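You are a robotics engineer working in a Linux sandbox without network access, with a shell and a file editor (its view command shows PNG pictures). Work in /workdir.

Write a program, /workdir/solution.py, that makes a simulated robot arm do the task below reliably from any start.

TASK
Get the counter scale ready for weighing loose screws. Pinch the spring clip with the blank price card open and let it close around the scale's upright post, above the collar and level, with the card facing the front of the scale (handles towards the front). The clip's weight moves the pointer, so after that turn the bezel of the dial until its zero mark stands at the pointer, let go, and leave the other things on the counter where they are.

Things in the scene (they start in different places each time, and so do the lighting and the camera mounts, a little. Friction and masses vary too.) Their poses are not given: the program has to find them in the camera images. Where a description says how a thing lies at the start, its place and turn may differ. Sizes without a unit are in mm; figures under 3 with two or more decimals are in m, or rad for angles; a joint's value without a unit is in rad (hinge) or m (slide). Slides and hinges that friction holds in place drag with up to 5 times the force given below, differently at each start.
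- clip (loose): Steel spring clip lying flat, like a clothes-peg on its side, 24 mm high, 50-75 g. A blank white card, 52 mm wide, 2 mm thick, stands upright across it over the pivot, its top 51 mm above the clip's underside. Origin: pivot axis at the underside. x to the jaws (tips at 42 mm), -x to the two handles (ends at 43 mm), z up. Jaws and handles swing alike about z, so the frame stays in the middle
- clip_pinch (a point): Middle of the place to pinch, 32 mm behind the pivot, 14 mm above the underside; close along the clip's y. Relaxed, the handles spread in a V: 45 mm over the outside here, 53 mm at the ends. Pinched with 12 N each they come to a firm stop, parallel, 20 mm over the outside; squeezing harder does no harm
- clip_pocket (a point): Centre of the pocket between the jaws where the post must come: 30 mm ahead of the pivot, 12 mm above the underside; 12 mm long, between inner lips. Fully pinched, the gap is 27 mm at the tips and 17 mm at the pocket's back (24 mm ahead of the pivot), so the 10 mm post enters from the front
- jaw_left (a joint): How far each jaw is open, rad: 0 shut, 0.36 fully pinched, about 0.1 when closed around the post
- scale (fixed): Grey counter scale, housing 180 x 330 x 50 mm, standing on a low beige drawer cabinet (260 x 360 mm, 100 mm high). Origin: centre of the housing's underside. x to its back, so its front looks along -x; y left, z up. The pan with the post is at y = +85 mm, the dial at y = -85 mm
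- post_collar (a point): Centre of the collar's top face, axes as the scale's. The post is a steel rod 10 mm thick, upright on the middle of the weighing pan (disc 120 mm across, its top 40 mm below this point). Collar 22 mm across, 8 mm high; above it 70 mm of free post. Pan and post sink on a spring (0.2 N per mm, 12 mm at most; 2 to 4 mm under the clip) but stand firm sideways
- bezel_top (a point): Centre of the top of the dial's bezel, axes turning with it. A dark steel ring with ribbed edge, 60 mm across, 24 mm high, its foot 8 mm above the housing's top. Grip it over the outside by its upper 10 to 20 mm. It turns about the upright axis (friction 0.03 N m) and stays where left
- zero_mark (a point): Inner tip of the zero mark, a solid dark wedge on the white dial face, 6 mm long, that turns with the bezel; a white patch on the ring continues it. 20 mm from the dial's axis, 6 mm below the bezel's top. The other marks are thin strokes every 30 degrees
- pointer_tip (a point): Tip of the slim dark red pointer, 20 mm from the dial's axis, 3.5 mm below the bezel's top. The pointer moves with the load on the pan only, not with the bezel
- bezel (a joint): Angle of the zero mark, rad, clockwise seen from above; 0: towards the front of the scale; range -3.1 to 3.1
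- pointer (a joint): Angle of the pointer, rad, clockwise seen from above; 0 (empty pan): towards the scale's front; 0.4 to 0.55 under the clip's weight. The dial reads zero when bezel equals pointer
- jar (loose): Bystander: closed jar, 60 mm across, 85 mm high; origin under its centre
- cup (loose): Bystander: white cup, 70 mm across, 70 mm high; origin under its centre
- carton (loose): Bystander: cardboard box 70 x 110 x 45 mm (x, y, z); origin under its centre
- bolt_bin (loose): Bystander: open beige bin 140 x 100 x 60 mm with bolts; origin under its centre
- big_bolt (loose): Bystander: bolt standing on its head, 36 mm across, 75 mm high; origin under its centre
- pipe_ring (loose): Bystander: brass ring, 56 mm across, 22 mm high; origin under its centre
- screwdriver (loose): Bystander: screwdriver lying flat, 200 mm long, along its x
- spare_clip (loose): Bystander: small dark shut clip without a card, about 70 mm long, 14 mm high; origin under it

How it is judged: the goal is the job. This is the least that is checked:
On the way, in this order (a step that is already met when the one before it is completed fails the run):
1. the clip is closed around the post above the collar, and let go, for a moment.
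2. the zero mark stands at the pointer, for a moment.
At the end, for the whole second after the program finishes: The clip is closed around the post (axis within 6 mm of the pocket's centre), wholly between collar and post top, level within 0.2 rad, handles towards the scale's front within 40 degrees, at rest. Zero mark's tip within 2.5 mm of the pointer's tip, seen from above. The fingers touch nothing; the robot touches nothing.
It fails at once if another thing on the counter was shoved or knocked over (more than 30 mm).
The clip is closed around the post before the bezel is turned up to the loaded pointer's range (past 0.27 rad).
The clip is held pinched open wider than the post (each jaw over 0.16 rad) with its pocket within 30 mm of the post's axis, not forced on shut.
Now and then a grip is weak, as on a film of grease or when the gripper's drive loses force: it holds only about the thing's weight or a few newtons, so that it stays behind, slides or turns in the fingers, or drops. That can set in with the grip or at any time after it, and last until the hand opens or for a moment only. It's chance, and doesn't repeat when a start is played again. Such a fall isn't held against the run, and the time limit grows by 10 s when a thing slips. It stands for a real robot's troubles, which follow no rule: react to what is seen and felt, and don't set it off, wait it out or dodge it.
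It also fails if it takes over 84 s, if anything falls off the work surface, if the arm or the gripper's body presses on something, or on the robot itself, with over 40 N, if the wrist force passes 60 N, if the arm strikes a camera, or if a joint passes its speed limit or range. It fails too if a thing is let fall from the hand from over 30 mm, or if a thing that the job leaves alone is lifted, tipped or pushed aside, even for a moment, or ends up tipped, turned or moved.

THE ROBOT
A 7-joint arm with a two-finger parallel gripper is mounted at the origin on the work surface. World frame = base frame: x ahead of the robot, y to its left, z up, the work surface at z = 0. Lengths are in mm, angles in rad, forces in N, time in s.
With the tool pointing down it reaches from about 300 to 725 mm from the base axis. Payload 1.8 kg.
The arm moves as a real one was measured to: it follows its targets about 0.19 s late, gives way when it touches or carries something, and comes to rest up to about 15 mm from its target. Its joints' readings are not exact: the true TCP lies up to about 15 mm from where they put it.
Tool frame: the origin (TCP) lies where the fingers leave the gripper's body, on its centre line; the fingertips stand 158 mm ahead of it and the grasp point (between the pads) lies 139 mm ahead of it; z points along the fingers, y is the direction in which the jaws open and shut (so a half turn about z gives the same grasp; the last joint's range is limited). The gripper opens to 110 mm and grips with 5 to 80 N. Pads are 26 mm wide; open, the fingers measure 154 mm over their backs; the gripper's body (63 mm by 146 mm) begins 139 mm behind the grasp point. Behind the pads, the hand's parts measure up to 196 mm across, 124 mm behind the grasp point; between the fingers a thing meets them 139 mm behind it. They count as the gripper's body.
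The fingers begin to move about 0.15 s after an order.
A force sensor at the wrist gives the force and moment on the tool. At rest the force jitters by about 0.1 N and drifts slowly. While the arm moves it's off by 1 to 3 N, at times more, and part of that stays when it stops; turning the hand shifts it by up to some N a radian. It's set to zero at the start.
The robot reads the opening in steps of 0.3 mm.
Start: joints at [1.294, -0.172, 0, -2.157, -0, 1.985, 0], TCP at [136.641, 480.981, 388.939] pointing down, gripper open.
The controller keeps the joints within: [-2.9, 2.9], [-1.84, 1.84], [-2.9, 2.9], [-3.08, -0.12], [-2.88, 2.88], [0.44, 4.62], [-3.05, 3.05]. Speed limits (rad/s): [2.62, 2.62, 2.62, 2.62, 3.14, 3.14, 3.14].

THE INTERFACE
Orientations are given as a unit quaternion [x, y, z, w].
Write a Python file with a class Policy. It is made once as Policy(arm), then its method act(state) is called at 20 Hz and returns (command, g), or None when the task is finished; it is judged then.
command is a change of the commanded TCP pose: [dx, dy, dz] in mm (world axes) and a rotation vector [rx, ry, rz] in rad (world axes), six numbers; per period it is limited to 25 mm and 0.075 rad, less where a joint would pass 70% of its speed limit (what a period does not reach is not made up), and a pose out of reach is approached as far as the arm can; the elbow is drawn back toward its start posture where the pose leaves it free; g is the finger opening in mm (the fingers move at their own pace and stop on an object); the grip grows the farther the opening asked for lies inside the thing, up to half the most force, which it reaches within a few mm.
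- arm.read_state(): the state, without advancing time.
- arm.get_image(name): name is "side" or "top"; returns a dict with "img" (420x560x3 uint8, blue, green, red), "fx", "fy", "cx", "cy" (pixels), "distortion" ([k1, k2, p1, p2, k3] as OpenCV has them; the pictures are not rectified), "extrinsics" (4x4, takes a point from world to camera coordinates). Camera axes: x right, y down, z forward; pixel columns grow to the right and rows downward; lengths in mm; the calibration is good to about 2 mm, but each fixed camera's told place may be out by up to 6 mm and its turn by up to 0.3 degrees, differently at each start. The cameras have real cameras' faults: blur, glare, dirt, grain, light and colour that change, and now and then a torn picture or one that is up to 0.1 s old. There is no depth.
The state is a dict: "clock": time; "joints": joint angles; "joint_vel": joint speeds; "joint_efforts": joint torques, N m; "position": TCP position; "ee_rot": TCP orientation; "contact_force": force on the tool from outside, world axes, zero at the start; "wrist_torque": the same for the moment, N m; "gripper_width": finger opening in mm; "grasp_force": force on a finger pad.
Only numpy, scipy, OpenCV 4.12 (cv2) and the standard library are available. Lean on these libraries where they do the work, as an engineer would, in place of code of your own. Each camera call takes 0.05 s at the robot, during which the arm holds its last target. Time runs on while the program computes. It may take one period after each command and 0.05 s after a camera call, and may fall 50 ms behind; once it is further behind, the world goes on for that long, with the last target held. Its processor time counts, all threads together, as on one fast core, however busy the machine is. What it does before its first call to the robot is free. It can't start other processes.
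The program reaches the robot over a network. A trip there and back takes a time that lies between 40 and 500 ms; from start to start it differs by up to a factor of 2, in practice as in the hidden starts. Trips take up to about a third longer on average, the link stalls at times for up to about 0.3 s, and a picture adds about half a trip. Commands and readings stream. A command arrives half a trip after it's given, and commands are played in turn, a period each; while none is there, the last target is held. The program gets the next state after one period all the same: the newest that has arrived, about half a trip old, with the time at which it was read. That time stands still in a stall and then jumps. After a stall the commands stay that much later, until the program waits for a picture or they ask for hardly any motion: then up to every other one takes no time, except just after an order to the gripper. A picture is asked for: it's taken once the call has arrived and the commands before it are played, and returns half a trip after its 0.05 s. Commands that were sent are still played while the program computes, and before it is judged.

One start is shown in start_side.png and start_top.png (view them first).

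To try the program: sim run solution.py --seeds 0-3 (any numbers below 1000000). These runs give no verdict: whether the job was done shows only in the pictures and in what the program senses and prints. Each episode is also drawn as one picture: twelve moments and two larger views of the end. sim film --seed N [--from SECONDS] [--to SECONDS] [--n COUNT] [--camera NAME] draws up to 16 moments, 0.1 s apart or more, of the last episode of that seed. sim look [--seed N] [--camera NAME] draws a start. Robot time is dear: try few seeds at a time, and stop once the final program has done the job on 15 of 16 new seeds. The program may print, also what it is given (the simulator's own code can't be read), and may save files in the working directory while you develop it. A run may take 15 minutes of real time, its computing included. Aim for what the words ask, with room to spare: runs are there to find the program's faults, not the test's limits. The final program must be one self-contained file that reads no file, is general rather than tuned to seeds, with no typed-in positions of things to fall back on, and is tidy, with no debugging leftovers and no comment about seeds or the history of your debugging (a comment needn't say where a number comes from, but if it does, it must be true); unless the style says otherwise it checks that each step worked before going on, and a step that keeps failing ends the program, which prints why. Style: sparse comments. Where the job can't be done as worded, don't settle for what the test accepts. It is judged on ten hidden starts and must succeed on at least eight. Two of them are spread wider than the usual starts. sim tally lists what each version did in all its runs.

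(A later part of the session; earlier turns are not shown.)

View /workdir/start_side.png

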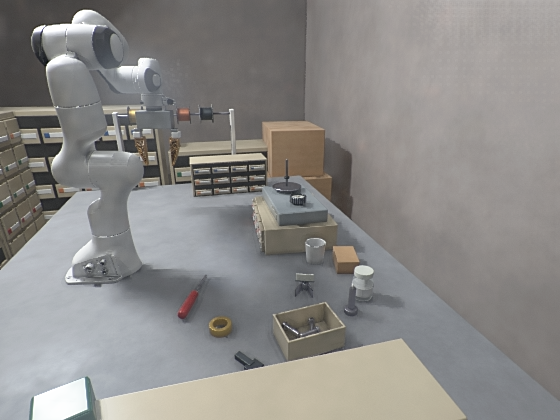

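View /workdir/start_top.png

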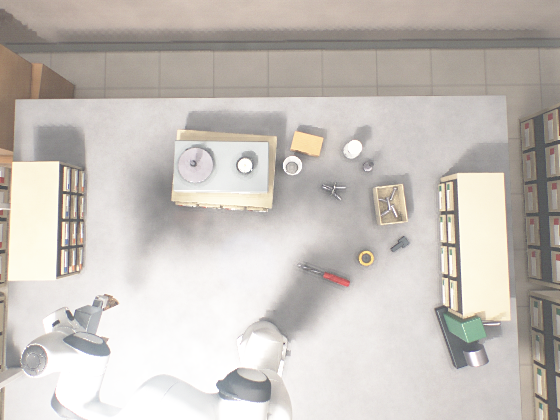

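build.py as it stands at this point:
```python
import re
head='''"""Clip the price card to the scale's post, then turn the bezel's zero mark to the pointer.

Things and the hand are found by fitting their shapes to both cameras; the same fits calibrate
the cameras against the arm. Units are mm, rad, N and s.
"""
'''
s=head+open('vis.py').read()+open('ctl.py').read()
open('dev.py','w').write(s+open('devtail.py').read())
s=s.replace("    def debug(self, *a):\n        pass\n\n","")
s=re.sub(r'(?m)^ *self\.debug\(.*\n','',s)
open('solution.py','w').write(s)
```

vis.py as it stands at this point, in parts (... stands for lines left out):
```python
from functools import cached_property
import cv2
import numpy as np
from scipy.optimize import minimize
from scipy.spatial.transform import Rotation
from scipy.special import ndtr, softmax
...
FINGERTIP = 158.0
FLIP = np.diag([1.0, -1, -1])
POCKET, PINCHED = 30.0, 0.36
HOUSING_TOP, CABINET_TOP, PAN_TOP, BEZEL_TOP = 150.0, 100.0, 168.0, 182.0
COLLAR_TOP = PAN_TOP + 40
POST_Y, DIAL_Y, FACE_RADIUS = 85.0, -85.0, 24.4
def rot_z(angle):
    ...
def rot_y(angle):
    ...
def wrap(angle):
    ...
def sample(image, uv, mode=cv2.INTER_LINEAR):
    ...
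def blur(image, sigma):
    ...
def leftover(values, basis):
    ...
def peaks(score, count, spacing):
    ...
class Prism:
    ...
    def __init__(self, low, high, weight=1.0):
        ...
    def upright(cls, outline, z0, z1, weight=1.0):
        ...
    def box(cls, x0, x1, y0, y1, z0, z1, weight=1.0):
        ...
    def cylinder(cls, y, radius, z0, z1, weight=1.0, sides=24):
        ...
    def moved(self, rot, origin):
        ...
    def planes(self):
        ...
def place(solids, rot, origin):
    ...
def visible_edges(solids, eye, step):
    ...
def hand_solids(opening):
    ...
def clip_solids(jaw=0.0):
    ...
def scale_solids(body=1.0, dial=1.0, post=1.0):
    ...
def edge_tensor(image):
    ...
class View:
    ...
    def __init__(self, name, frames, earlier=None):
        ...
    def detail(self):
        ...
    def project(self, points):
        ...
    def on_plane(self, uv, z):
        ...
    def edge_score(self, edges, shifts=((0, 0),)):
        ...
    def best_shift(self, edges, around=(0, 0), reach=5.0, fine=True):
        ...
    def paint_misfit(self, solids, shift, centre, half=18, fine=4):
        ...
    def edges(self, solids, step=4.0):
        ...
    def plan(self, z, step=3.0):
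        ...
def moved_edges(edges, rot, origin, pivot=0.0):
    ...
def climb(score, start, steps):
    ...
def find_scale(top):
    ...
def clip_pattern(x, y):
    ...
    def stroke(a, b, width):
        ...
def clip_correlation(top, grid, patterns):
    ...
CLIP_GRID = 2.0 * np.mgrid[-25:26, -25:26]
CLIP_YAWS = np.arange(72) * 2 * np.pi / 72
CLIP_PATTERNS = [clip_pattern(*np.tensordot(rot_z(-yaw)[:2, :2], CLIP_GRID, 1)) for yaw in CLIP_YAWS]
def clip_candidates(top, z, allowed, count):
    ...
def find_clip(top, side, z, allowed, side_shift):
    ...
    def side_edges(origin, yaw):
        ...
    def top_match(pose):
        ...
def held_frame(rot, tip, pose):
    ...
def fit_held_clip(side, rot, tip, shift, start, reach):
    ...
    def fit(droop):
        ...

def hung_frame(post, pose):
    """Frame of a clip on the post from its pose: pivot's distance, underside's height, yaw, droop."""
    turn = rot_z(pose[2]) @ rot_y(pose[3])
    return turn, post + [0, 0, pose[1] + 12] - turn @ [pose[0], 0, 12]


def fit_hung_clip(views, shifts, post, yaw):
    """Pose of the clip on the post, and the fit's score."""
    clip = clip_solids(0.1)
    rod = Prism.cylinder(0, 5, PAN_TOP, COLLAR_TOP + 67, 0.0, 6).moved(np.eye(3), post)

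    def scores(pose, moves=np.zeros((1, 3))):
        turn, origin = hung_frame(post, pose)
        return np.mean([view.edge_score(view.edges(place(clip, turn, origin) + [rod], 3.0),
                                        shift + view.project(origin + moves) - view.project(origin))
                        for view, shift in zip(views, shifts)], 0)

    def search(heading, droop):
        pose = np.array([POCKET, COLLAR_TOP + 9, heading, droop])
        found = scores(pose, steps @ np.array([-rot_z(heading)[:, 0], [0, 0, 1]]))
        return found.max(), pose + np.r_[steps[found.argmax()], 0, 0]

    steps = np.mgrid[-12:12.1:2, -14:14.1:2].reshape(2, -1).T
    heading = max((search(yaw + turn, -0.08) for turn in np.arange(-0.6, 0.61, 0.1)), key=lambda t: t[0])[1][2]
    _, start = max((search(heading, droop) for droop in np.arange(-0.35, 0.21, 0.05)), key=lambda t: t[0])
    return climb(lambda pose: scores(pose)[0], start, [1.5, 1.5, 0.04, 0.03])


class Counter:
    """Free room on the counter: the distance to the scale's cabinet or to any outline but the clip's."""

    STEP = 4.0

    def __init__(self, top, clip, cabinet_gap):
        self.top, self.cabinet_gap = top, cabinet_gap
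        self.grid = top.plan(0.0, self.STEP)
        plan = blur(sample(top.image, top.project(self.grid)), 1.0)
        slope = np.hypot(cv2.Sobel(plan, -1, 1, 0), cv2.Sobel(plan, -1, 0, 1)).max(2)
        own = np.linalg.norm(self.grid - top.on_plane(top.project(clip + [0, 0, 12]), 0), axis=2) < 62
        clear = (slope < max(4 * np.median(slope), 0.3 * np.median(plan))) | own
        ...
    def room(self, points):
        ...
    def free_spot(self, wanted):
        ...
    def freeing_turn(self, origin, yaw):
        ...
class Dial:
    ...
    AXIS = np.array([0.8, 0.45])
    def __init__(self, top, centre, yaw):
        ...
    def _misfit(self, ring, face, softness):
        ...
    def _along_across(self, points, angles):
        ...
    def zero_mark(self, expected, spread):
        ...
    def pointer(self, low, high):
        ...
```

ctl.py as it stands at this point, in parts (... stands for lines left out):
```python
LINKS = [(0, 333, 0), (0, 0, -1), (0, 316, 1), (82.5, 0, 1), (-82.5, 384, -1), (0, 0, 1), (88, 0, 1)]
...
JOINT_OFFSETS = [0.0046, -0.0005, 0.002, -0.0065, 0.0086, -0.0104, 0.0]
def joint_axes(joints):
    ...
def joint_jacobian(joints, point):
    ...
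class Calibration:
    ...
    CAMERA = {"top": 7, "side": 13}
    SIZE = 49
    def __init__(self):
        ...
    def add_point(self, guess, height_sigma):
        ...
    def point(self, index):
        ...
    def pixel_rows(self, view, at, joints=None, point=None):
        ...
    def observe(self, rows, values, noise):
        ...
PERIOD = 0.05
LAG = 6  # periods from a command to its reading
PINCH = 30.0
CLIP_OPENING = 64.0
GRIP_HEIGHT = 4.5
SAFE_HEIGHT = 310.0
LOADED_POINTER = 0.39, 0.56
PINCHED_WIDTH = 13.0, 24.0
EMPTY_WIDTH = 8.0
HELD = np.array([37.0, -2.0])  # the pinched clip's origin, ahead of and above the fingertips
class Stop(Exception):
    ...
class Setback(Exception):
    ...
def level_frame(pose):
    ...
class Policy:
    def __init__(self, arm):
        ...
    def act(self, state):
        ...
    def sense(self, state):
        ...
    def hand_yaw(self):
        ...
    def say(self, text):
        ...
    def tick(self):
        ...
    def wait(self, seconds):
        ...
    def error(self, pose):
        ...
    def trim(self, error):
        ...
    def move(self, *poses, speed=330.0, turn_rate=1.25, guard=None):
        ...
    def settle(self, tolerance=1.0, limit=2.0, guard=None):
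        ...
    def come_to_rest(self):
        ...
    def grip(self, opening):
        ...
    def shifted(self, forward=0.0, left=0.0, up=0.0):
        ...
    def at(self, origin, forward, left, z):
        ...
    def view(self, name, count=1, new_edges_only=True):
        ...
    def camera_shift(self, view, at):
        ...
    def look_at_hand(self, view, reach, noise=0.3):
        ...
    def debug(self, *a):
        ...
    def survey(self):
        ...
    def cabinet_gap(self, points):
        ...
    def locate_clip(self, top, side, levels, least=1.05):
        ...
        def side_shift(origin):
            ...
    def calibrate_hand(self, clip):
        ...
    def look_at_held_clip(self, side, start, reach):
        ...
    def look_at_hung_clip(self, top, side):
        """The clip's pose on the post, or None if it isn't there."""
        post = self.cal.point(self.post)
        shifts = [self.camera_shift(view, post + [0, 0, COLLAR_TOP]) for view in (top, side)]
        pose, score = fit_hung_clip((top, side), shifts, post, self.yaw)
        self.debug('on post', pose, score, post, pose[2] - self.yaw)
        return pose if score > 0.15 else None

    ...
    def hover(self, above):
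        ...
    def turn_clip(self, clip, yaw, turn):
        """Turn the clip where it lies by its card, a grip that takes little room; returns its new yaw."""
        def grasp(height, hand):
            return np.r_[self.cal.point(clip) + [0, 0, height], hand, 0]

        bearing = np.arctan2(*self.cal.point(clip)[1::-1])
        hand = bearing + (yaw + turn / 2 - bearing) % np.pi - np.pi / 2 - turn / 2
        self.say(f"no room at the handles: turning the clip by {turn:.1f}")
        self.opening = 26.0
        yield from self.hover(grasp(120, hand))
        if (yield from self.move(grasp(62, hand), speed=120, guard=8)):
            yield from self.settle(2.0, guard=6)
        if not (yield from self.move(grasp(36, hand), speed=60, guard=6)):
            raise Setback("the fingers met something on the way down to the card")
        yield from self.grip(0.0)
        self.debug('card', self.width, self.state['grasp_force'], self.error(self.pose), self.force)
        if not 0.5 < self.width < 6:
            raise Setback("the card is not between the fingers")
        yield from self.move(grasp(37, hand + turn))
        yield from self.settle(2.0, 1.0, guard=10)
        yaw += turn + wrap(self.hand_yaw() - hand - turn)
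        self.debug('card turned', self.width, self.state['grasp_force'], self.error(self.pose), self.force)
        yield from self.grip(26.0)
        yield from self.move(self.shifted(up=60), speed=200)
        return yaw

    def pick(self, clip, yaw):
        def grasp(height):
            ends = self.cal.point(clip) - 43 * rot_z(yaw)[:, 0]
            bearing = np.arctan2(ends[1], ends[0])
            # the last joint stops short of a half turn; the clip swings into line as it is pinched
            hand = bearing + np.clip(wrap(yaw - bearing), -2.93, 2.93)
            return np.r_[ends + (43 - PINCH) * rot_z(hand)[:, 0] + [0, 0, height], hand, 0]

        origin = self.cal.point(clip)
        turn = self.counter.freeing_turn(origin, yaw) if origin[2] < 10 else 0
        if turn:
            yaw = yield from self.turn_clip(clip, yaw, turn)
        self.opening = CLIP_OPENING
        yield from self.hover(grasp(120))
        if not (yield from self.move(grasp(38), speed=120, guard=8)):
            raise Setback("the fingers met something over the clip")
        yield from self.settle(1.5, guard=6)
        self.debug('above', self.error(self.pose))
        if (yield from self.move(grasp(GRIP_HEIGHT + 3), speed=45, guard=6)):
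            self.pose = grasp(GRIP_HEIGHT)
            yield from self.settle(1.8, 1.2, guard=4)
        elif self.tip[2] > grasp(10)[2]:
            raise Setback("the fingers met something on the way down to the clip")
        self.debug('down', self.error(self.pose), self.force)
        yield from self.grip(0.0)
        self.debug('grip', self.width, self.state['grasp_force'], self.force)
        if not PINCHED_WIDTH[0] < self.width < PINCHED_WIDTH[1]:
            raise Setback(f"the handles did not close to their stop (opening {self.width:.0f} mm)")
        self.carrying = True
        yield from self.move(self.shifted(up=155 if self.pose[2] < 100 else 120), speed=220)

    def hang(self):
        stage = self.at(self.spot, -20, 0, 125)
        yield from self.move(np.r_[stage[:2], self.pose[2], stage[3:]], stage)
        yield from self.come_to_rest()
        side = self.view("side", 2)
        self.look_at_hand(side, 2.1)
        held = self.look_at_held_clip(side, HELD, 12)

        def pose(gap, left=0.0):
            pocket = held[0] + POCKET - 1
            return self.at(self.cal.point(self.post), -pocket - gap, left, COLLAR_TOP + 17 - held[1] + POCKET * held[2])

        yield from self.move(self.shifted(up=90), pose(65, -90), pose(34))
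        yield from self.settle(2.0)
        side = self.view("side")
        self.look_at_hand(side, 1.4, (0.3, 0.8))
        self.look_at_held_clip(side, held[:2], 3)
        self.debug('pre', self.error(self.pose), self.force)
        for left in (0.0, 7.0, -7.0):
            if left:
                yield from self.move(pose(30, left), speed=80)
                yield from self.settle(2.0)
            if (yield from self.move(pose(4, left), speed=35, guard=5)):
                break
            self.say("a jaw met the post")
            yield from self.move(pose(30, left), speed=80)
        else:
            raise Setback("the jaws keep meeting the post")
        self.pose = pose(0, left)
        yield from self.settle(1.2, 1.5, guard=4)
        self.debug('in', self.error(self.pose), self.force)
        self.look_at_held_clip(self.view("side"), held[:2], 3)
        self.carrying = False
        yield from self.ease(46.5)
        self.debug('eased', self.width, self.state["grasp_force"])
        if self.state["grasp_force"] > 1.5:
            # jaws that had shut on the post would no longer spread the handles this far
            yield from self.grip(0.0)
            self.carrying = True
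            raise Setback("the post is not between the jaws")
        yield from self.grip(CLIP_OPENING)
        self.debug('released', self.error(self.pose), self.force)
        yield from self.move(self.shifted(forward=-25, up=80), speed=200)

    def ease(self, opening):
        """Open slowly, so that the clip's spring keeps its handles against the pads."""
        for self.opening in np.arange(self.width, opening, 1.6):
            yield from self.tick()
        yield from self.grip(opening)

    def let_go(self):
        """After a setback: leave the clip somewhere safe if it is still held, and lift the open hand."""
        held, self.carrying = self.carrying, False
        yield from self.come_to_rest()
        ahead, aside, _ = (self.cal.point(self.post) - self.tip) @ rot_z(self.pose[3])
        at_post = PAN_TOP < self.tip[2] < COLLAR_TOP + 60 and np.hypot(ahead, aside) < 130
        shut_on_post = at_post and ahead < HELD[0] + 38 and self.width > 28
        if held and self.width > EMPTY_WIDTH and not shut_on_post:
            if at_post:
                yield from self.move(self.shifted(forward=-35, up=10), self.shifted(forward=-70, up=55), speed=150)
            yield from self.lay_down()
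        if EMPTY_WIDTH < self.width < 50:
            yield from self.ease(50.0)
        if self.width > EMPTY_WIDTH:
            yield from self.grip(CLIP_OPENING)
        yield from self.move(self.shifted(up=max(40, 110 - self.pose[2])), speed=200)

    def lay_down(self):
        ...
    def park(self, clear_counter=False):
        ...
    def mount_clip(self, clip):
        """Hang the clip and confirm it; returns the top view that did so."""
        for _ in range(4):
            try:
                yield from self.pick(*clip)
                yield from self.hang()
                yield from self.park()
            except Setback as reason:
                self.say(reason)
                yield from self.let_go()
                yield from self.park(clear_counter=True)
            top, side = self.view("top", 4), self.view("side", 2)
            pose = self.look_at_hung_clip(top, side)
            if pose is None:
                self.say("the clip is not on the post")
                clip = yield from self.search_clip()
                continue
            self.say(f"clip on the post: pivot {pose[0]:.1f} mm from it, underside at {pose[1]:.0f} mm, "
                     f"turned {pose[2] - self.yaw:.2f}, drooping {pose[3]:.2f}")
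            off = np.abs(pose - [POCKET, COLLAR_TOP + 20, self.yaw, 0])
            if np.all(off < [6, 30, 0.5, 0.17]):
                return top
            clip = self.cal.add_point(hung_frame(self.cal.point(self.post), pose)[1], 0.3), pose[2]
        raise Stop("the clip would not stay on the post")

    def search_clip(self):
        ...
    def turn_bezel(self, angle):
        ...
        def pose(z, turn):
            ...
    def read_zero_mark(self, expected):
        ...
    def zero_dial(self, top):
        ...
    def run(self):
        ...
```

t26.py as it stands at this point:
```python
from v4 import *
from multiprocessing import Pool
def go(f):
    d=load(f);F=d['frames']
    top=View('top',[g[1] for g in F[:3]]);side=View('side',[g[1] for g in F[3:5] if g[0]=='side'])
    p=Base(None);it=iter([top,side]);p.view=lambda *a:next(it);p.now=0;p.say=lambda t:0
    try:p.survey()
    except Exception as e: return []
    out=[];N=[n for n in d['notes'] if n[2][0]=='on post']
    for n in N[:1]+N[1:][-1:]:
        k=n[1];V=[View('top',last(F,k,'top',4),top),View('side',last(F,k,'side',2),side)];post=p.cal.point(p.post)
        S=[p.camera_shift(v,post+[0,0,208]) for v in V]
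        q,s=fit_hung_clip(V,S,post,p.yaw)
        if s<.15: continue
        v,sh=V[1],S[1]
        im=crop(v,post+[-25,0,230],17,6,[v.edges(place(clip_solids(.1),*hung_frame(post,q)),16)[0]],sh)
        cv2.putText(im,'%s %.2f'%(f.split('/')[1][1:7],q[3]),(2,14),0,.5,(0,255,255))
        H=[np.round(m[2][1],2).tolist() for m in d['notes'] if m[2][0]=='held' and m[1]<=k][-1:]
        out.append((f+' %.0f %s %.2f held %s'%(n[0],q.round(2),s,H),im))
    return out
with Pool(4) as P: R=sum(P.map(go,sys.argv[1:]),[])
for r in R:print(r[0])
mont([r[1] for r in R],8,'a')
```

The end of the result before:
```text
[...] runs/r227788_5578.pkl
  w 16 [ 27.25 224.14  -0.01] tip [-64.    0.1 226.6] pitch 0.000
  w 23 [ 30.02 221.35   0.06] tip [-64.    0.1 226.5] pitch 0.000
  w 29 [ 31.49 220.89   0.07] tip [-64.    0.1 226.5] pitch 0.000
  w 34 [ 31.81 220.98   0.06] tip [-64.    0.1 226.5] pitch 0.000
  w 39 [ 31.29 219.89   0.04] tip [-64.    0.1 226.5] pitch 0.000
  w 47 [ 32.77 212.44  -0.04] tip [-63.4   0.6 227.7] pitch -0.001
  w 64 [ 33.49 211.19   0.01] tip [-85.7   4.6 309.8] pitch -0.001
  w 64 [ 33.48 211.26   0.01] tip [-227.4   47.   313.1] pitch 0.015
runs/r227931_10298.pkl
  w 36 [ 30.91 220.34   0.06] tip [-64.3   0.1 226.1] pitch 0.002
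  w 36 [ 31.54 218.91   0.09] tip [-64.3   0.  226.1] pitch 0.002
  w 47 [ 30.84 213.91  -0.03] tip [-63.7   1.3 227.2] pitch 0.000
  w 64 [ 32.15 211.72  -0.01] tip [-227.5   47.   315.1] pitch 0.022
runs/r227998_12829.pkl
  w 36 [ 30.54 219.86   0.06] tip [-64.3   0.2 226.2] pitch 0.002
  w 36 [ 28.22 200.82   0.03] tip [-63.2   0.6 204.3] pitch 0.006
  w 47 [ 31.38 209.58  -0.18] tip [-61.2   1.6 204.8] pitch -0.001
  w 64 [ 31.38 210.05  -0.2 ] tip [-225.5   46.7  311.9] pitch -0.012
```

```bash
cd /workdir && python3 - <<'E'
v=open('vis.py').read();c=open('ctl.py').read()
a=v.index("    def search(heading, droop):");b=v.index("class Counter")
v=v[:a]+'''    def search(heading, droop):
        pose = np.array([POCKET, COLLAR_TOP + 14, heading, droop])
        found = scores(pose, steps @ np.array([-rot_z(heading)[:, 0], [0, 0, 1]]))
        return found.max(), pose + np.r_[steps[found.argmax()], 0, 0]

    def likeness(pose):
        solids = place(clip, *hung_frame(post, pose))
        return -100 * sum(np.log(view.paint_misfit(solids, shift, centre)) for view, shift in zip(views, shifts))

    steps = np.mgrid[-12:12.1:2, -16:16.1:2].reshape(2, -1).T
    heading = max((search(yaw + turn, -0.05) for turn in np.arange(-0.6, 0.61, 0.1)), key=lambda t: t[0])[1][2]
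    trials = [search(heading, droop) for droop in np.arange(-0.4, 0.21, 0.1)]
    score, rough = max(trials, key=lambda t: t[0])
    centre = hung_frame(post, rough)[1] + [0, 0, 20]
    return climb(likeness, max((pose for _, pose in trials), key=likeness), [2, 3, 0.06, 0.06])[0], score


'''+v[b:]
v=v.replace('''def fit_hung_clip(views, shifts, post, yaw):
    """Pose of the clip on the post, and the fit's score."""''','''def fit_hung_clip(views, shifts, post, yaw):
    """Pose of the clip on the post, found by its edges and refined by its faces, and the edges' score."""''')
v=v.replace("def scores(pose, moves=np.zeros((1, 3))):","def scores(pose, moves):")
open('vis.py','w').write(v)
E
python3 build.py; sed -i 's/^        out.append((f+.*/        out.append((f+" %.0f %s %.2f dyaw %.2f"%(n[0],q.round(2),s,q[2]-p.yaw),im))/' t26.py; time python3 t26.py old/*.pkl runs/*.pkl
```

```text
old/r223527_11872.pkl 31 [ 34.8  210.62  -0.11   0.13] 0.32 dyaw 0.04
old/r223695_13712.pkl 33 [ 36.49 215.41  -0.17  -0.28] 0.34 dyaw -0.05
old/r223731_15775.pkl 36 [ 33.96 207.76  -0.07   0.14] 0.35 dyaw 0.06
old/r224017_21475.pkl 33 [ 30.79 206.9   -0.04  -0.1 ] 0.39 dyaw -0.02
old/r224017_21475.pkl 45 [ 30.78 207.59  -0.04  -0.11] 0.38 dyaw -0.01
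old/r224109_23408.pkl 33 [ 37.96 207.78  -0.18  -0.02] 0.38 dyaw -0.02
old/r224109_23408.pkl 47 [ 35.55 207.02  -0.15   0.09] 0.38 dyaw 0.00
old/r224114_23407.pkl 33 [ 34.4  212.77   0.01   0.03] 0.44 dyaw 0.02
old/r224114_23407.pkl 48 [ 34.74 212.64   0.01   0.04] 0.44 dyaw 0.02
old/r224302_27187.pkl 34 [ 33.6  214.17  -0.17  -0.1 ] 0.45 dyaw -0.01
old/r224419_29089.pkl 33 [ 35.72 211.26  -0.16   0.03] 0.52 dyaw 0.01
old/r224419_29089.pkl 46 [ 35.02 211.91  -0.17   0.02] 0.52 dyaw 0.01
old/r224420_29094.pkl 33 [ 30.78 215.16  -0.03  -0.07] 0.38 dyaw -0.01
old/r224420_29094.pkl 47 [ 31.55 215.69  -0.03  -0.07] 0.39 dyaw -0.01
old/r224421_29090.pkl 33 [ 32.16 214.67  -0.13  -0.  ] 0.39 dyaw -0.01
old/r224421_29090.pkl 45 [ 32.17 214.78  -0.13  -0.  ] 0.39 dyaw -0.01
old/r224440_29088.pkl 32 [ 32.31 216.7    0.03   0.02] 0.37 dyaw -0.10
old/r224440_29088.pkl 57 [ 33.28 214.48   0.05   0.04] 0.38 dyaw -0.08
old/r224492_2036.pkl 33 [ 31.01 216.38  -0.2   -0.06] 0.32 dyaw -0.03
old/r224492_2036.pkl 47 [ 30.72 216.78  -0.17  -0.07] 0.31 dyaw -0.00
old/r224493_2039.pkl 33 [ 31.32 212.24  -0.11  -0.09] 0.40 dyaw 0.01
old/r224493_2039.pkl 47 [ 31.31 212.36  -0.11  -0.09] 0.40 dyaw 0.01
old/r224497_2044.pkl 35 [ 31.45 217.1   -0.1   -0.05] 0.31 dyaw -0.05
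old/r224497_2044.pkl 50 [ 32.16 217.27  -0.08  -0.05] 0.24 dyaw -0.02
old/r224517_3720.pkl 37 [ 32.31 214.56  -0.02  -0.04] 0.29 dyaw 0.02
old/r224517_3720.pkl 51 [ 32.38 215.09  -0.02  -0.04] 0.29 dyaw 0.03
old/r224849_12740.pkl 83 [ 33.34 215.87   0.1    0.1 ] 0.43 dyaw 0.03
old/r224955_15444.pkl 70 [ 32.71 216.23  -0.06  -0.02] 0.35 dyaw -0.02
old/r225136_20015.pkl 77 [ 35.31 212.05  -0.16   0.01] 0.61 dyaw 0.03
old/r225388_25222.pkl 36 [ 30.45 217.22   0.14  -0.05] 0.38 dyaw -0.00
old/r225388_25222.pkl 61 [ 31.38 217.08   0.14  -0.05] 0.38 dyaw -0.00
runs/r226498_30189.pkl 70 [ 33.35 211.64   0.08  -0.03] 0.40 dyaw 0.01
runs/r226602_524.pkl 74 [ 34.13 215.46  -0.16  -0.02] 0.28 dyaw 0.02
runs/r226715_3448.pkl 31 [ 30.99 218.9   -0.21  -0.15] 0.36 dyaw -0.28
runs/r226715_3448.pkl 72 [ 31.36 215.04   0.05  -0.17] 0.33 dyaw -0.02
runs/r227581_1180.pkl 33 [ 30.99 214.15   0.07  -0.19] 0.51 dyaw -0.02
runs/r227581_1180.pkl 46 [ 31.64 215.27   0.08  -0.18] 0.51 dyaw -0.01
runs/r227593_1179.pkl 45 [ 33.08 217.07   0.03  -0.07] 0.45 dyaw 0.03
runs/r227593_1179.pkl 58 [ 31.49 220.88  -0.07  -0.16] 0.43 dyaw -0.06
runs/r227787_5579.pkl 38 [ 31.64 213.14   0.07  -0.16] 0.50 dyaw -0.02
runs/r227788_5578.pkl 38 [ 34.6  211.37  -0.1   -0.01] 0.29 dyaw 0.01
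runs/r227931_10298.pkl 38 [ 34.38 212.58   0.05  -0.05] 0.52 dyaw -0.04
runs/r227931_10298.pkl 41 [ 32.35 212.08   0.05  -0.04] 0.51 dyaw -0.04
runs/r227998_12829.pkl 37 [ 31.21 209.77   0.06  -0.21] 0.55 dyaw -0.03
runs/r227998_12829.pkl 40 [ 31.33 209.96   0.06  -0.21] 0.55 dyaw -0.03

real	0m31.491s
user	1m55.953s
sys	0m3.109s
```

```bash
cd /workdir && python3 - <<'E'
v=open('vis.py').read()
a=v.index("def fit_hung_clip");b=v.index("class Counter")
v=v[:a]+'''def fit_hung_clip(views, shifts, post, yaw):
    """Pose of the clip on the post in the top and side views, and how well its edges show."""
    clip = clip_solids(0.1)
    rod = Prism.cylinder(0, 5, PAN_TOP, COLLAR_TOP + 67, 0.0, 6).moved(np.eye(3), post)
    steps = np.mgrid[-12:12.1:2, -16:16.1:2].reshape(2, -1).T

    def search(heading, droop):
        pose = np.array([POCKET, COLLAR_TOP + 14, heading, droop])
        turn, origin = hung_frame(post, pose)
        moved = origin + steps @ np.array([-rot_z(heading)[:, 0], [0, 0, 1]])
        scores = np.mean([view.edge_score(view.edges(place(clip, turn, origin) + [rod], 3.0),
                                          shift + view.project(moved) - view.project(origin))
                          for view, shift in zip(views, shifts)], 0)
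        return scores.max(), pose + np.r_[steps[scores.argmax()], 0, 0]

    def refine(index, start, free):
        """Edges leave the angles vague; painted faces fix them."""
        def varied(change):
            return start + change @ np.diag([2, 3, 0.06, 0.06])[free]

        def likeness(change):
            return -views[index].paint_misfit(place(clip, *hung_frame(post, varied(change))), shifts[index], centre)

        change, best = climb(likeness, np.zeros(len(free)), np.ones(len(free)))
        return best, varied(change)

    score, pose = max((search(yaw + turn, -0.05) for turn in np.arange(-0.6, 0.61, 0.1)), key=lambda t: t[0])
    centre = hung_frame(post, pose)[1] + [0, 0, 20]
    heading = refine(0, pose, [0, 2])[1][2]
    trials = [refine(1, search(heading, droop)[1], [0, 1, 3]) for droop in (-0.25, -0.1, 0.05)]
    return max(trials, key=lambda t: t[0])[1], score


'''+v[b:]
open('vis.py','w').write(v)
E
python3 build.py;  time python3 t26.py old/*.pkl runs/*.pkl
```

```text
old/r223527_11872.pkl 31 [ 33.28 211.94  -0.15   0.05] 0.30 dyaw -0.01
old/r223695_13712.pkl 33 [ 33.06 209.52  -0.05  -0.08] 0.33 dyaw 0.07
old/r223731_15775.pkl 36 [ 34.09 208.67  -0.03   0.14] 0.34 dyaw 0.09
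old/r224017_21475.pkl 33 [ 31.19 211.8   -0.03  -0.16] 0.40 dyaw -0.01
old/r224017_21475.pkl 45 [ 33.44 207.1   -0.03  -0.07] 0.40 dyaw -0.00
old/r224109_23408.pkl 33 [ 32.04 208.69  -0.17  -0.03] 0.39 dyaw -0.02
old/r224109_23408.pkl 47 [ 32.03 208.68  -0.17  -0.02] 0.39 dyaw -0.02
old/r224114_23407.pkl 33 [ 32.18 216.87   0.07  -0.01] 0.42 dyaw 0.08
old/r224114_23407.pkl 48 [ 32.2  216.83   0.07  -0.01] 0.42 dyaw 0.08
old/r224302_27187.pkl 34 [ 30.22 216.82  -0.16  -0.06] 0.47 dyaw -0.00
old/r224419_29089.pkl 33 [ 32.25 214.25  -0.2   -0.05] 0.52 dyaw -0.02
old/r224419_29089.pkl 46 [ 32.27 214.16  -0.2   -0.06] 0.52 dyaw -0.02
old/r224420_29094.pkl 33 [ 30.59 215.09  -0.06  -0.07] 0.41 dyaw -0.03
old/r224420_29094.pkl 47 [ 30.59 215.07  -0.05  -0.07] 0.42 dyaw -0.03
old/r224421_29090.pkl 33 [ 30.85 214.21  -0.16   0.01] 0.39 dyaw -0.04
old/r224421_29090.pkl 45 [ 30.9  214.7   -0.08   0.01] 0.39 dyaw 0.04
old/r224440_29088.pkl 32 [ 32.6  214.86  -0.65  -0.12] 0.35 dyaw -0.78
old/r224440_29088.pkl 57 [ 28.35 217.23  -0.18  -0.11] 0.37 dyaw -0.31
old/r224492_2036.pkl 33 [ 32.11 215.19  -0.33  -0.04] 0.32 dyaw -0.16
old/r224492_2036.pkl 47 [ 32.94 215.11  -0.19  -0.03] 0.30 dyaw -0.02
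old/r224493_2039.pkl 33 [ 31.86 212.26  -0.12  -0.09] 0.38 dyaw -0.00
old/r224493_2039.pkl 47 [ 31.79 212.23  -0.12  -0.09] 0.38 dyaw -0.00
old/r224497_2044.pkl 35 [ 31.26 217.17  -0.08  -0.04] 0.31 dyaw -0.03
old/r224497_2044.pkl 50 [ 31.16 217.25  -0.08  -0.05] 0.23 dyaw -0.03
old/r224517_3720.pkl 37 [ 33.03 215.22  -0.02  -0.02] 0.26 dyaw 0.02
old/r224517_3720.pkl 51 [ 32.24 216.11  -0.02  -0.06] 0.26 dyaw 0.02
old/r224849_12740.pkl 83 [ 31.57 217.33   0.09  -0.05] 0.42 dyaw 0.02
old/r224955_15444.pkl 70 [ 31.83 216.35  -0.06  -0.03] 0.36 dyaw -0.03
old/r225136_20015.pkl 77 [ 30.3  213.97  -0.16  -0.02] 0.59 dyaw 0.03
old/r225388_25222.pkl 36 [ 29.7  217.15   0.16  -0.04] 0.37 dyaw 0.02
old/r225388_25222.pkl 61 [ 29.61 216.81   0.15  -0.05] 0.37 dyaw 0.01
runs/r226498_30189.pkl 70 [ 34.62 211.64   0.08   0.07] 0.38 dyaw 0.01
runs/r226602_524.pkl 74 [ 31.68 216.41  -0.18  -0.04] 0.25 dyaw 0.00
runs/r226715_3448.pkl 31 [ 30.88 218.93  -0.22  -0.15] 0.30 dyaw -0.29
runs/r226715_3448.pkl 72 [ 30.45 215.96   0.06  -0.2 ] 0.27 dyaw -0.02
runs/r227581_1180.pkl 33 [ 31.86 214.33   0.08  -0.15] 0.48 dyaw -0.01
runs/r227581_1180.pkl 46 [ 32.59 214.05   0.22  -0.09] 0.48 dyaw 0.13
runs/r227593_1179.pkl 45 [ 34.49 217.25   0.05  -0.06] 0.40 dyaw 0.06
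runs/r227593_1179.pkl 58 [ 34.48 217.14   0.05  -0.06] 0.39 dyaw 0.06
runs/r227787_5579.pkl 38 [ 31.97 214.14   0.07  -0.17] 0.48 dyaw -0.02
runs/r227788_5578.pkl 38 [ 34.13 211.81  -0.13  -0.02] 0.30 dyaw -0.01
runs/r227931_10298.pkl 38 [ 31.4  216.78   0.06  -0.11] 0.51 dyaw -0.03
runs/r227931_10298.pkl 41 [ 32.17 214.11   0.06  -0.08] 0.51 dyaw -0.03
runs/r227998_12829.pkl 37 [ 31.52 210.18   0.08  -0.21] 0.47 dyaw -0.01
runs/r227998_12829.pkl 40 [ 31.61 210.26   0.08  -0.21] 0.47 dyaw -0.01

real	0m22.823s
user	1m18.344s
sys	0m5.286s
```

```bash
cd /workdir && python3 - <<'E'
v=open('vis.py').read();c=open('ctl.py').read()
a=v.index("    def refine(index");b=v.index("class Counter")
v=v[:a]+'''    def refine(start, free, used):
        """Edges leave the angles vague; painted faces fix them."""
        def varied(change):
            return start + change @ np.diag([2, 3, 0.06, 0.06])[free]

        def likeness(change):
            solids = place(clip, *hung_frame(post, varied(change)))
            return -30 * sum(np.log(views[i].paint_misfit(solids, shifts[i], centre)) for i in used)

        change, best = climb(likeness, np.zeros(len(free)), np.ones(len(free)))
        return best, varied(change)

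    score, pose = max((search(yaw + turn, -0.05) for turn in np.arange(-0.6, 0.61, 0.1)), key=lambda t: t[0])
    if score < 0.15:
        return None
    centre = hung_frame(post, pose)[1] + [0, 0, 20]
    _, pose = refine(pose, [0, 1, 2], [0, 1])
    # shadows on the pan mislead the top view in all but the yaw
    trials = [refine(search(pose[2], droop)[1], [0, 1, 3], [1]) for droop in (-0.25, -0.1, 0.05)]
    return max(trials, key=lambda t: t[0])[1]


'''+v[b:]
v=v.replace("Pose of the clip on the post in the top and side views, and how well its edges show.","Pose of the clip on the post, from the top and side views; None if it isn't there.")
open('vis.py','w').write(v)
c=c.replace('''        """The clip's pose on the post, or None if it isn't there."""
''','').replace('''        pose, score = fit_hung_clip((top, side), shifts, post, self.yaw)
        self.debug('on post', pose, score, post, pose[2] - self.yaw)
        return pose if score > 0.15 else None
''','''        pose = fit_hung_clip((top, side), shifts, post, self.yaw)
        self.debug('on post', np.zeros(4) if pose is None else pose, 1, post)
        return pose
''')
c=c.replace('''    def pick(self, clip, yaw):
        def grasp(height):
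            ends = self.cal.point(clip) - 43 * rot_z(yaw)[:, 0]
''','''    def pick(self, clip, yaw, droop=0.0):
        def grasp(height):
            ends = self.cal.point(clip) - 43 * rot_z(yaw) @ rot_y(droop)[:, 0]
''').replace("return np.r_[ends + (43 - PINCH) * rot_z(hand)[:, 0] + [0, 0, height], hand, 0]","return np.r_[ends + rot_z(hand) @ rot_y(droop) @ [43 - PINCH, 0, height], hand, -droop]")
c=c.replace("0.3), pose[2]\n","0.3), *pose[2:]\n")
c=c.replace('''            off = np.abs(pose - [POCKET, COLLAR_TOP + 20, self.yaw, 0])
            if np.all(off < [6, 30, 0.5, 0.17]):''','''            off = np.abs(pose - [POCKET + 1, COLLAR_TOP + 18, self.yaw, 0])
            if np.all(off < [5.5, 25, 0.5, 0.16]):''')
c=c.replace("COLLAR_TOP + 17 - held[1]","COLLAR_TOP + 21 - held[1]")
c=c.replace('''        yield from self.ease(46.5)
        self.debug('eased\'''','''        yield from self.hand_over()
        self.debug('eased\'''')
c=c.replace('''    def let_go(self):''','''    def hand_over(self):
        """Pass the clip's weight to the post by degrees; a sudden release tips its handles down."""
        for self.opening in np.r_[np.arange(self.width, 38, 1.6), np.arange(38, 46.5, 0.15)]:
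            yield from self.tick()
            if self.width > 39 and self.state["grasp_force"] < 0.15:
                return
        yield from self.grip(46.5)

    def let_go(self):''')
# card grip
c=c.replace('''        hand = bearing + (yaw + turn / 2 - bearing) % np.pi - np.pi / 2 - turn / 2
''','''        goal = wrap(yaw + turn - bearing)
        hand = goal - np.copysign(np.pi / 2, goal) - turn
        hand = bearing + hand - np.copysign(np.pi, hand) * (abs(hand) > 2.8)
''')
c=c.replace('''        if not (yield from self.move(grasp(36, hand), speed=60, guard=6)):
            raise Setback("the fingers met something on the way down to the card")
''','''        if not (yield from self.move(grasp(36, hand), speed=45, guard=6)):
            raise Setback("the fingers met something on the way down to the card")
        yield from self.settle(2.0, guard=5)
''').replace("if not 0.5 < self.width < 6","if not 0.2 < self.width < 6")
c=c.replace('''        yield from self.move(grasp(37, hand + turn))
''','''        yield from self.move(grasp(38, hand + turn), turn_rate=1.0)
''')
open('ctl.py','w').write(c)
E
python3 build.py; sed -i 's/q,s=fit_hung_clip(V,S,post,p.yaw)/t=time.process_time();q=fit_hung_clip(V,S,post,p.yaw);s=time.process_time()-t/; s/if s<.15: continue/if q is None: continue/' t26.py; python3 t26.py old/*.pkl runs/*.pkl | cut -c6- ; sim run dev.py --seeds 206,207,202
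```

```text
223527_11872.pkl 31 [ 33.15 212.11  -0.16   0.04] 2.15 dyaw -0.01
223695_13712.pkl 33 [ 32.71 210.22  -0.05  -0.09] 1.68 dyaw 0.07
223731_15775.pkl 36 [ 34.04 208.36  -0.03   0.14] 1.75 dyaw 0.09
224017_21475.pkl 33 [ 31.24 211.82  -0.03  -0.16] 1.87 dyaw -0.01
224017_21475.pkl 45 [ 31.02 212.09  -0.03  -0.16] 1.23 dyaw -0.00
224109_23408.pkl 33 [ 31.27 208.67  -0.17  -0.02] 1.50 dyaw -0.01
224109_23408.pkl 47 [ 31.43 208.65  -0.16  -0.02] 1.86 dyaw -0.00
224114_23407.pkl 33 [ 32.41 216.82   0.05  -0.02] 1.77 dyaw 0.06
224114_23407.pkl 48 [ 32.25 216.69   0.04  -0.02] 1.45 dyaw 0.05
224302_27187.pkl 34 [ 31.74 212.53  -0.17  -0.01] 1.62 dyaw -0.01
224419_29089.pkl 33 [ 32.19 214.17  -0.18  -0.05] 1.42 dyaw -0.00
224419_29089.pkl 46 [ 32.17 214.18  -0.18  -0.05] 1.44 dyaw -0.00
224420_29094.pkl 33 [ 30.37 215.45  -0.03  -0.08] 1.23 dyaw -0.01
224420_29094.pkl 47 [ 30.18 215.78  -0.04  -0.09] 1.35 dyaw -0.01
224421_29090.pkl 33 [ 30.51 214.24  -0.14   0.02] 1.66 dyaw -0.02
224421_29090.pkl 45 [ 30.51 214.36  -0.14   0.02] 1.58 dyaw -0.02
224440_29088.pkl 32 [ 30.11 216.71   0.03  -0.05] 1.43 dyaw -0.10
224440_29088.pkl 57 [ 31.21 216.98   0.07  -0.04] 1.44 dyaw -0.06
224492_2036.pkl 33 [ 32.85 213.79  -0.17   0.  ] 1.98 dyaw -0.00
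224492_2036.pkl 47 [ 32.25 215.15  -0.17  -0.02] 1.40 dyaw 0.00
224493_2039.pkl 33 [ 31.72 212.25  -0.12  -0.09] 1.85 dyaw -0.00
224493_2039.pkl 47 [ 31.72 212.23  -0.12  -0.09] 1.43 dyaw 0.00
224497_2044.pkl 35 [ 31.6  217.12  -0.09  -0.05] 1.25 dyaw -0.04
224497_2044.pkl 50 [ 31.29 217.29  -0.06  -0.06] 1.46 dyaw -0.01
224517_3720.pkl 37 [ 32.79 215.16  -0.05  -0.02] 1.48 dyaw -0.00
224517_3720.pkl 51 [ 32.03 216.1   -0.03  -0.06] 1.35 dyaw 0.01
224849_12740.pkl 83 [ 30.91 217.01   0.08  -0.05] 2.00 dyaw 0.01
224955_15444.pkl 70 [ 32.98 215.47  -0.06  -0.01] 1.47 dyaw -0.03
225136_20015.pkl 77 [ 29.2  213.91  -0.17  -0.01] 1.83 dyaw 0.01
225388_25222.pkl 36 [ 29.37 217.08   0.14  -0.04] 1.47 dyaw 0.00
225388_25222.pkl 61 [ 29.48 217.12   0.15  -0.04] 1.54 dyaw 0.01
r226498_30189.pkl 70 [ 35.87 211.35   0.07   0.09] 1.61 dyaw -0.00
r226602_524.pkl 74 [ 32.17 216.62  -0.19  -0.05] 1.71 dyaw -0.01
r226715_3448.pkl 31 [ 30.82 218.92  -0.22  -0.16] 1.37 dyaw -0.29
r226715_3448.pkl 72 [ 30.47 216.6    0.06  -0.2 ] 1.72 dyaw -0.02
r227581_1180.pkl 33 [ 31.28 214.42   0.08  -0.17] 1.45 dyaw -0.01
r227581_1180.pkl 46 [ 31.36 214.65   0.09  -0.15] 1.46 dyaw -0.00
r227593_1179.pkl 45 [ 33.66 217.02   0.01  -0.07] 1.72 dyaw 0.02
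r227593_1179.pkl 58 [ 33.69 216.95   0.    -0.07] 1.78 dyaw 0.01
r227787_5579.pkl 38 [ 31.99 214.13   0.08  -0.16] 1.30 dyaw -0.01
r227788_5578.pkl 38 [ 34.41 211.91  -0.11  -0.02] 1.11 dyaw 0.01
r227931_10298.pkl 38 [ 31.75 214.13   0.05  -0.08] 1.06 dyaw -0.04
r227931_10298.pkl 41 [ 31.96 212.43   0.05  -0.05] 1.40 dyaw -0.04
r227998_12829.pkl 37 [ 30.93 210.11   0.06  -0.22] 1.30 dyaw -0.03
r227998_12829.pkl 40 [ 31.51 209.88   0.06  -0.21] 1.24 dyaw -0.03
seed 206: ran (61.83 s, 2.82 s of it while the program computed)
  peaks (forces smoothed over 0.04 s; joint_speed as a share of its limit): {'wrist_N': 9.46, 'joint_speed': 0.56}
  printed:
      0.9 s  scale at [544.  75.], yaw -0.01
      0.9 clip [515.13, -173.01, 0.0] 3.614 1.971 0.85
      0.9 s  clip at [ 515. -173.    0.], yaw -2.67
      4.2 hand top [0.3, -0.85] 0.726
      4.5 hand side [0.15, -0.4] 0.677
      6.5 hand top [-0.4, -0.15] 0.79
      6.7 hand side [0.3, 0.3] 0.542
      6.7 s  no room at the handles: turning the clip by -1.4
     10.8 hand side [-0.55, 0.15] 0.561
     16.4 card 0.544 12.692 [-2.26, 1.72, -0.68, 0.0, -0.0, -0.0] [-0.24, -0.04, 0.22]
     19.3 card turned 0.544 12.724 [-2.25, 3.03, 1.29, 0.01, -0.0, 0.02] [0.26, 0.11, 1.35]
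     24.1 hand side [-0.4, 0.15] 0.699
     26.9 above [0.02, 0.36, 1.21, 0.0, -0.0, 0.0]
     29.6 down [0.32, -1.03, 0.39, 0.0, 0.0, 0.0] [0.03, 0.17, 0.22]
     30.1 grip 16.592 39.956 [0.05, -0.21, 0.35]
     34.1 hand side [0.15, 0.15] 0.621
     34.1 held [36.25, -2.0, 0.0] 0.702 [32.5, 4.0, 0.2] 0.351
     38.4 hand side [0.15, 0.85] 0.43
     38.4 held [35.5, -1.25, 0.0] 0.3 [36.25, -2.0, 0.5] 0.132
     38.4 pre [-0.71, -0.62, 0.03, -0.0, 0.0, 0.0] [0.42, 0.21, -0.19]
     40.5 in [0.04, -0.74, -0.02, -0.0, -0.0, -0.0] [0.11, 0.46, -0.33]
     40.7 held [36.25, -1.25, 0.0] 0.294 [39.25, -2.0, 0.7] 0.075
     44.0 eased 44.336 0.112
     44.5 released [-2.26, -1.12, -1.09, 0.0, -0.0, -0.0] [0.39, 0.21, 0.12]
     47.4 on post [29.81, 219.18, -0.1, 0.02] 1.0 [544.19, 159.37, 0.02]
     47.4 s  clip on the post: pivot 29.8 mm from it, underside at 219 mm, turned -0.09, drooping 0.02
     47.4 dial 0.418 0.418 [[-0.07, 14.18], [-0.07, 15.03]]
     47.4 s  pointer at 0.418, zero mark at -0.068
     51.1 hand side [0.0, 0.0] 0.711
     53.4 bezel [2.42, -0.47, 1.81, -0.0, 0.0, -0.0] [0.26, -0.13, 0.1]
     53.9 bezel grip 56.848 39.996 [1.08, 3.08, 2.79, -0.0, 0.0, -0.0] [-2.44, -2.02, 2.76]
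     55.9 turned 0.479 56.848 [1.09, 1.94, 2.81, -0.0, 0.0, -0.01] [-2.93, -0.48, 2.9]
     59.6 after [0.4, 14.58] 0.411
     59.6 s  zero mark expected at 0.411, seen at 0.404
     60.0 on post [29.2, 219.79, -0.11, -0.01] 1.0 [544.19, 159.37, 0.02]
     60.0 s  done
    runs/r228769_15633.pkl [ 0.0043 -0.0001  0.0018 -0.0066  0.0082 -0.0104  0.    ]
seed 207: ran (52.5 s, 3.2 s of it while the program computed)
  peaks (forces smoothed over 0.04 s; joint_speed as a share of its limit): {'wrist_N': 3.41, 'joint_speed': 0.54}
  printed:
      1.2 s  scale at [449. 255.], yaw -0.00
      1.2 clip [451.66, -308.37, 0.0] 0.982 1.011 0.361
      1.2 s  clip at [ 452. -308.    0.], yaw 0.98
      4.2 hand top [-0.15, 1.95] 0.701
      4.4 hand side [-0.15, -0.3] 0.624
      7.3 hand top [0.7, 0.15] 0.684
      7.5 hand side [0.0, 0.85] 0.679
     11.2 hand side [0.15, -0.15] 0.613
     14.5 above [-1.93, -2.37, 0.79, -0.01, 0.01, 0.01]
     16.2 down [0.26, 0.09, -0.47, 0.0, -0.0, -0.0] [-0.17, -0.38, -0.1]
     16.8 grip 16.592 39.981 [-0.21, -0.33, 0.64]
     20.8 hand side [-0.4, 0.15] 0.53
     20.8 held [35.5, -1.25, 0.0] 0.58 [34.75, 4.0, 0.2] 0.323
     25.3 hand side [-0.55, -0.1] 0.469
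     25.3 held [34.0, -2.75, 0.1] 0.225 [32.5, 0.25, 0.2] 0.187
     25.3 pre [1.05, 0.6, 0.31, 0.0, -0.0, -0.0] [-0.6, -0.38, -0.52]
     28.7 in [-2.28, -1.32, 0.32, -0.0, 0.0, -0.0] [-1.11, -0.58, -0.74]
     29.0 held [35.5, -0.5, 0.0] 0.194 [37.75, -1.25, 0.2] 0.081
     32.4 eased 44.336 0.118
     33.2 released [-2.07, -1.0, 0.17, -0.0, 0.0, -0.01] [-0.9, -0.54, -0.07]
     36.4 on post [31.06, 219.16, -0.01, -0.04] 1.0 [455.87, 340.62, 0.04]
     36.4 s  clip on the post: pivot 31.1 mm from it, underside at 219 mm, turned -0.01, drooping -0.04
     36.4 dial 0.441 0.441 [[-0.38, 15.09], [-0.38, 15.5]]
     36.4 s  pointer at 0.441, zero mark at -0.377
     40.9 hand side [0.15, 0.0] 0.49
     43.1 bezel [1.45, 0.5, 1.55, -0.0, 0.0, 0.0] [-0.74, -0.64, 0.02]
     43.7 bezel grip 57.12 40.0 [-1.01, 0.14, 0.82, -0.0, 0.0, 0.0] [-1.18, -0.81, 0.35]
     46.2 turned 0.81 57.12 [-1.07, 0.3, 0.8, -0.0, 0.0, -0.01] [-2.72, -1.08, 0.98]
     49.9 after [0.43, 14.48] 0.433
     49.9 s  zero mark expected at 0.433, seen at 0.433
     50.4 on post [32.07, 218.56, -0.02, -0.02] 1.0 [455.82, 340.58, 0.04]
     50.4 s  done
    runs/r228757_15637.pkl [ 0.0049 -0.0005  0.0026 -0.0059  0.009  -0.0106  0.    ]
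seed 202: ran (50.83 s, 3.66 s of it while the program computed)
  peaks (forces smoothed over 0.04 s; joint_speed as a share of its limit): {'wrist_N': 5.24, 'joint_speed': 0.4}
  printed:
      0.9 s  scale at [656. 189.], yaw 0.09
      0.9 clip [584.96, -305.68, 0.0] 5.494 1.844 0.832
      0.9 s  clip at [ 585. -306.    0.], yaw -0.79
      5.6 hand top [0.3, -1.0] 0.617
      6.0 hand side [0.0, -0.3] 0.75
      9.5 hand top [0.0, -0.3] 0.638
      9.7 hand side [-0.15, 0.4] 0.686
     12.5 hand side [-0.4, 0.0] 0.731
     15.3 above [-0.62, 0.28, 0.58, 0.0, 0.0, -0.0]
     17.8 down [0.77, -0.34, -0.67, 0.0, -0.0, -0.0] [0.8, -0.79, -0.28]
     18.3 grip 16.32 39.905 [0.27, -0.33, 0.12]
     21.4 hand side [0.0, -0.15] 0.629
     21.4 held [35.5, 1.75, 0.1] 0.69 [33.25, 4.0, 0.2] 0.531
     26.2 hand side [-0.15, 0.4] 0.474
     26.2 held [34.0, 0.25, 0.1] 0.553 [32.5, 3.25, 0.2] 0.526
     26.2 pre [0.24, 0.54, -0.0, 0.0, 0.0, 0.01] [0.57, -0.25, -0.47]
     28.5 in [0.52, -0.99, 0.17, -0.0, -0.0, -0.0] [0.59, -0.06, -0.87]
     28.7 held [35.5, 0.25, 0.1] 0.708 [32.5, 3.25, 0.2] 0.65
     31.7 eased 43.792 0.112
     32.4 released [-0.61, -1.09, -1.02, -0.0, -0.0, -0.0] [0.67, -0.13, -0.2]
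     35.3 on post [31.51, 219.11, 0.05, -0.12] 1.0 [647.15, 276.36, -0.11]
     35.3 s  clip on the post: pivot 31.5 mm from it, underside at 219 mm, turned -0.04, drooping -0.12
     35.3 dial 0.5 0.5 [[-0.44, 14.91], [-0.44, 16.69]]
     35.3 s  pointer at 0.500, zero mark at -0.442
     39.8 hand side [0.0, 0.55] 0.589
     42.1 bezel [2.64, 0.35, 1.37, -0.0, -0.0, -0.0] [0.24, 0.1, 0.33]
     42.5 bezel grip 57.12 39.996 [-0.95, 1.6, 0.42, 0.0, 0.01, -0.0] [-2.72, -0.75, 3.2]
     44.9 turned 0.935 57.12 [-1.06, 1.84, 0.29, 0.01, 0.01, -0.01] [-2.9, -0.63, 0.4]
     48.5 after [0.47, 15.36] 0.493
     48.5 s  zero mark expected at 0.493, seen at 0.471
     48.9 on post [31.8, 218.03, 0.05, -0.09] 1.0 [647.14, 276.41, -0.09]
     48.9 s  done
    runs/r228752_15635.pkl [ 0.0044 -0.0003  0.0019 -0.006   0.0086 -0.0105  0.    ]
seed 202 drawn, picture: /workdir/pics/film_93_202.png
seed 206 drawn, picture: /workdir/pics/film_93_206.png
seed 207 drawn, picture: /workdir/pics/film_93_207.png
3 run
```

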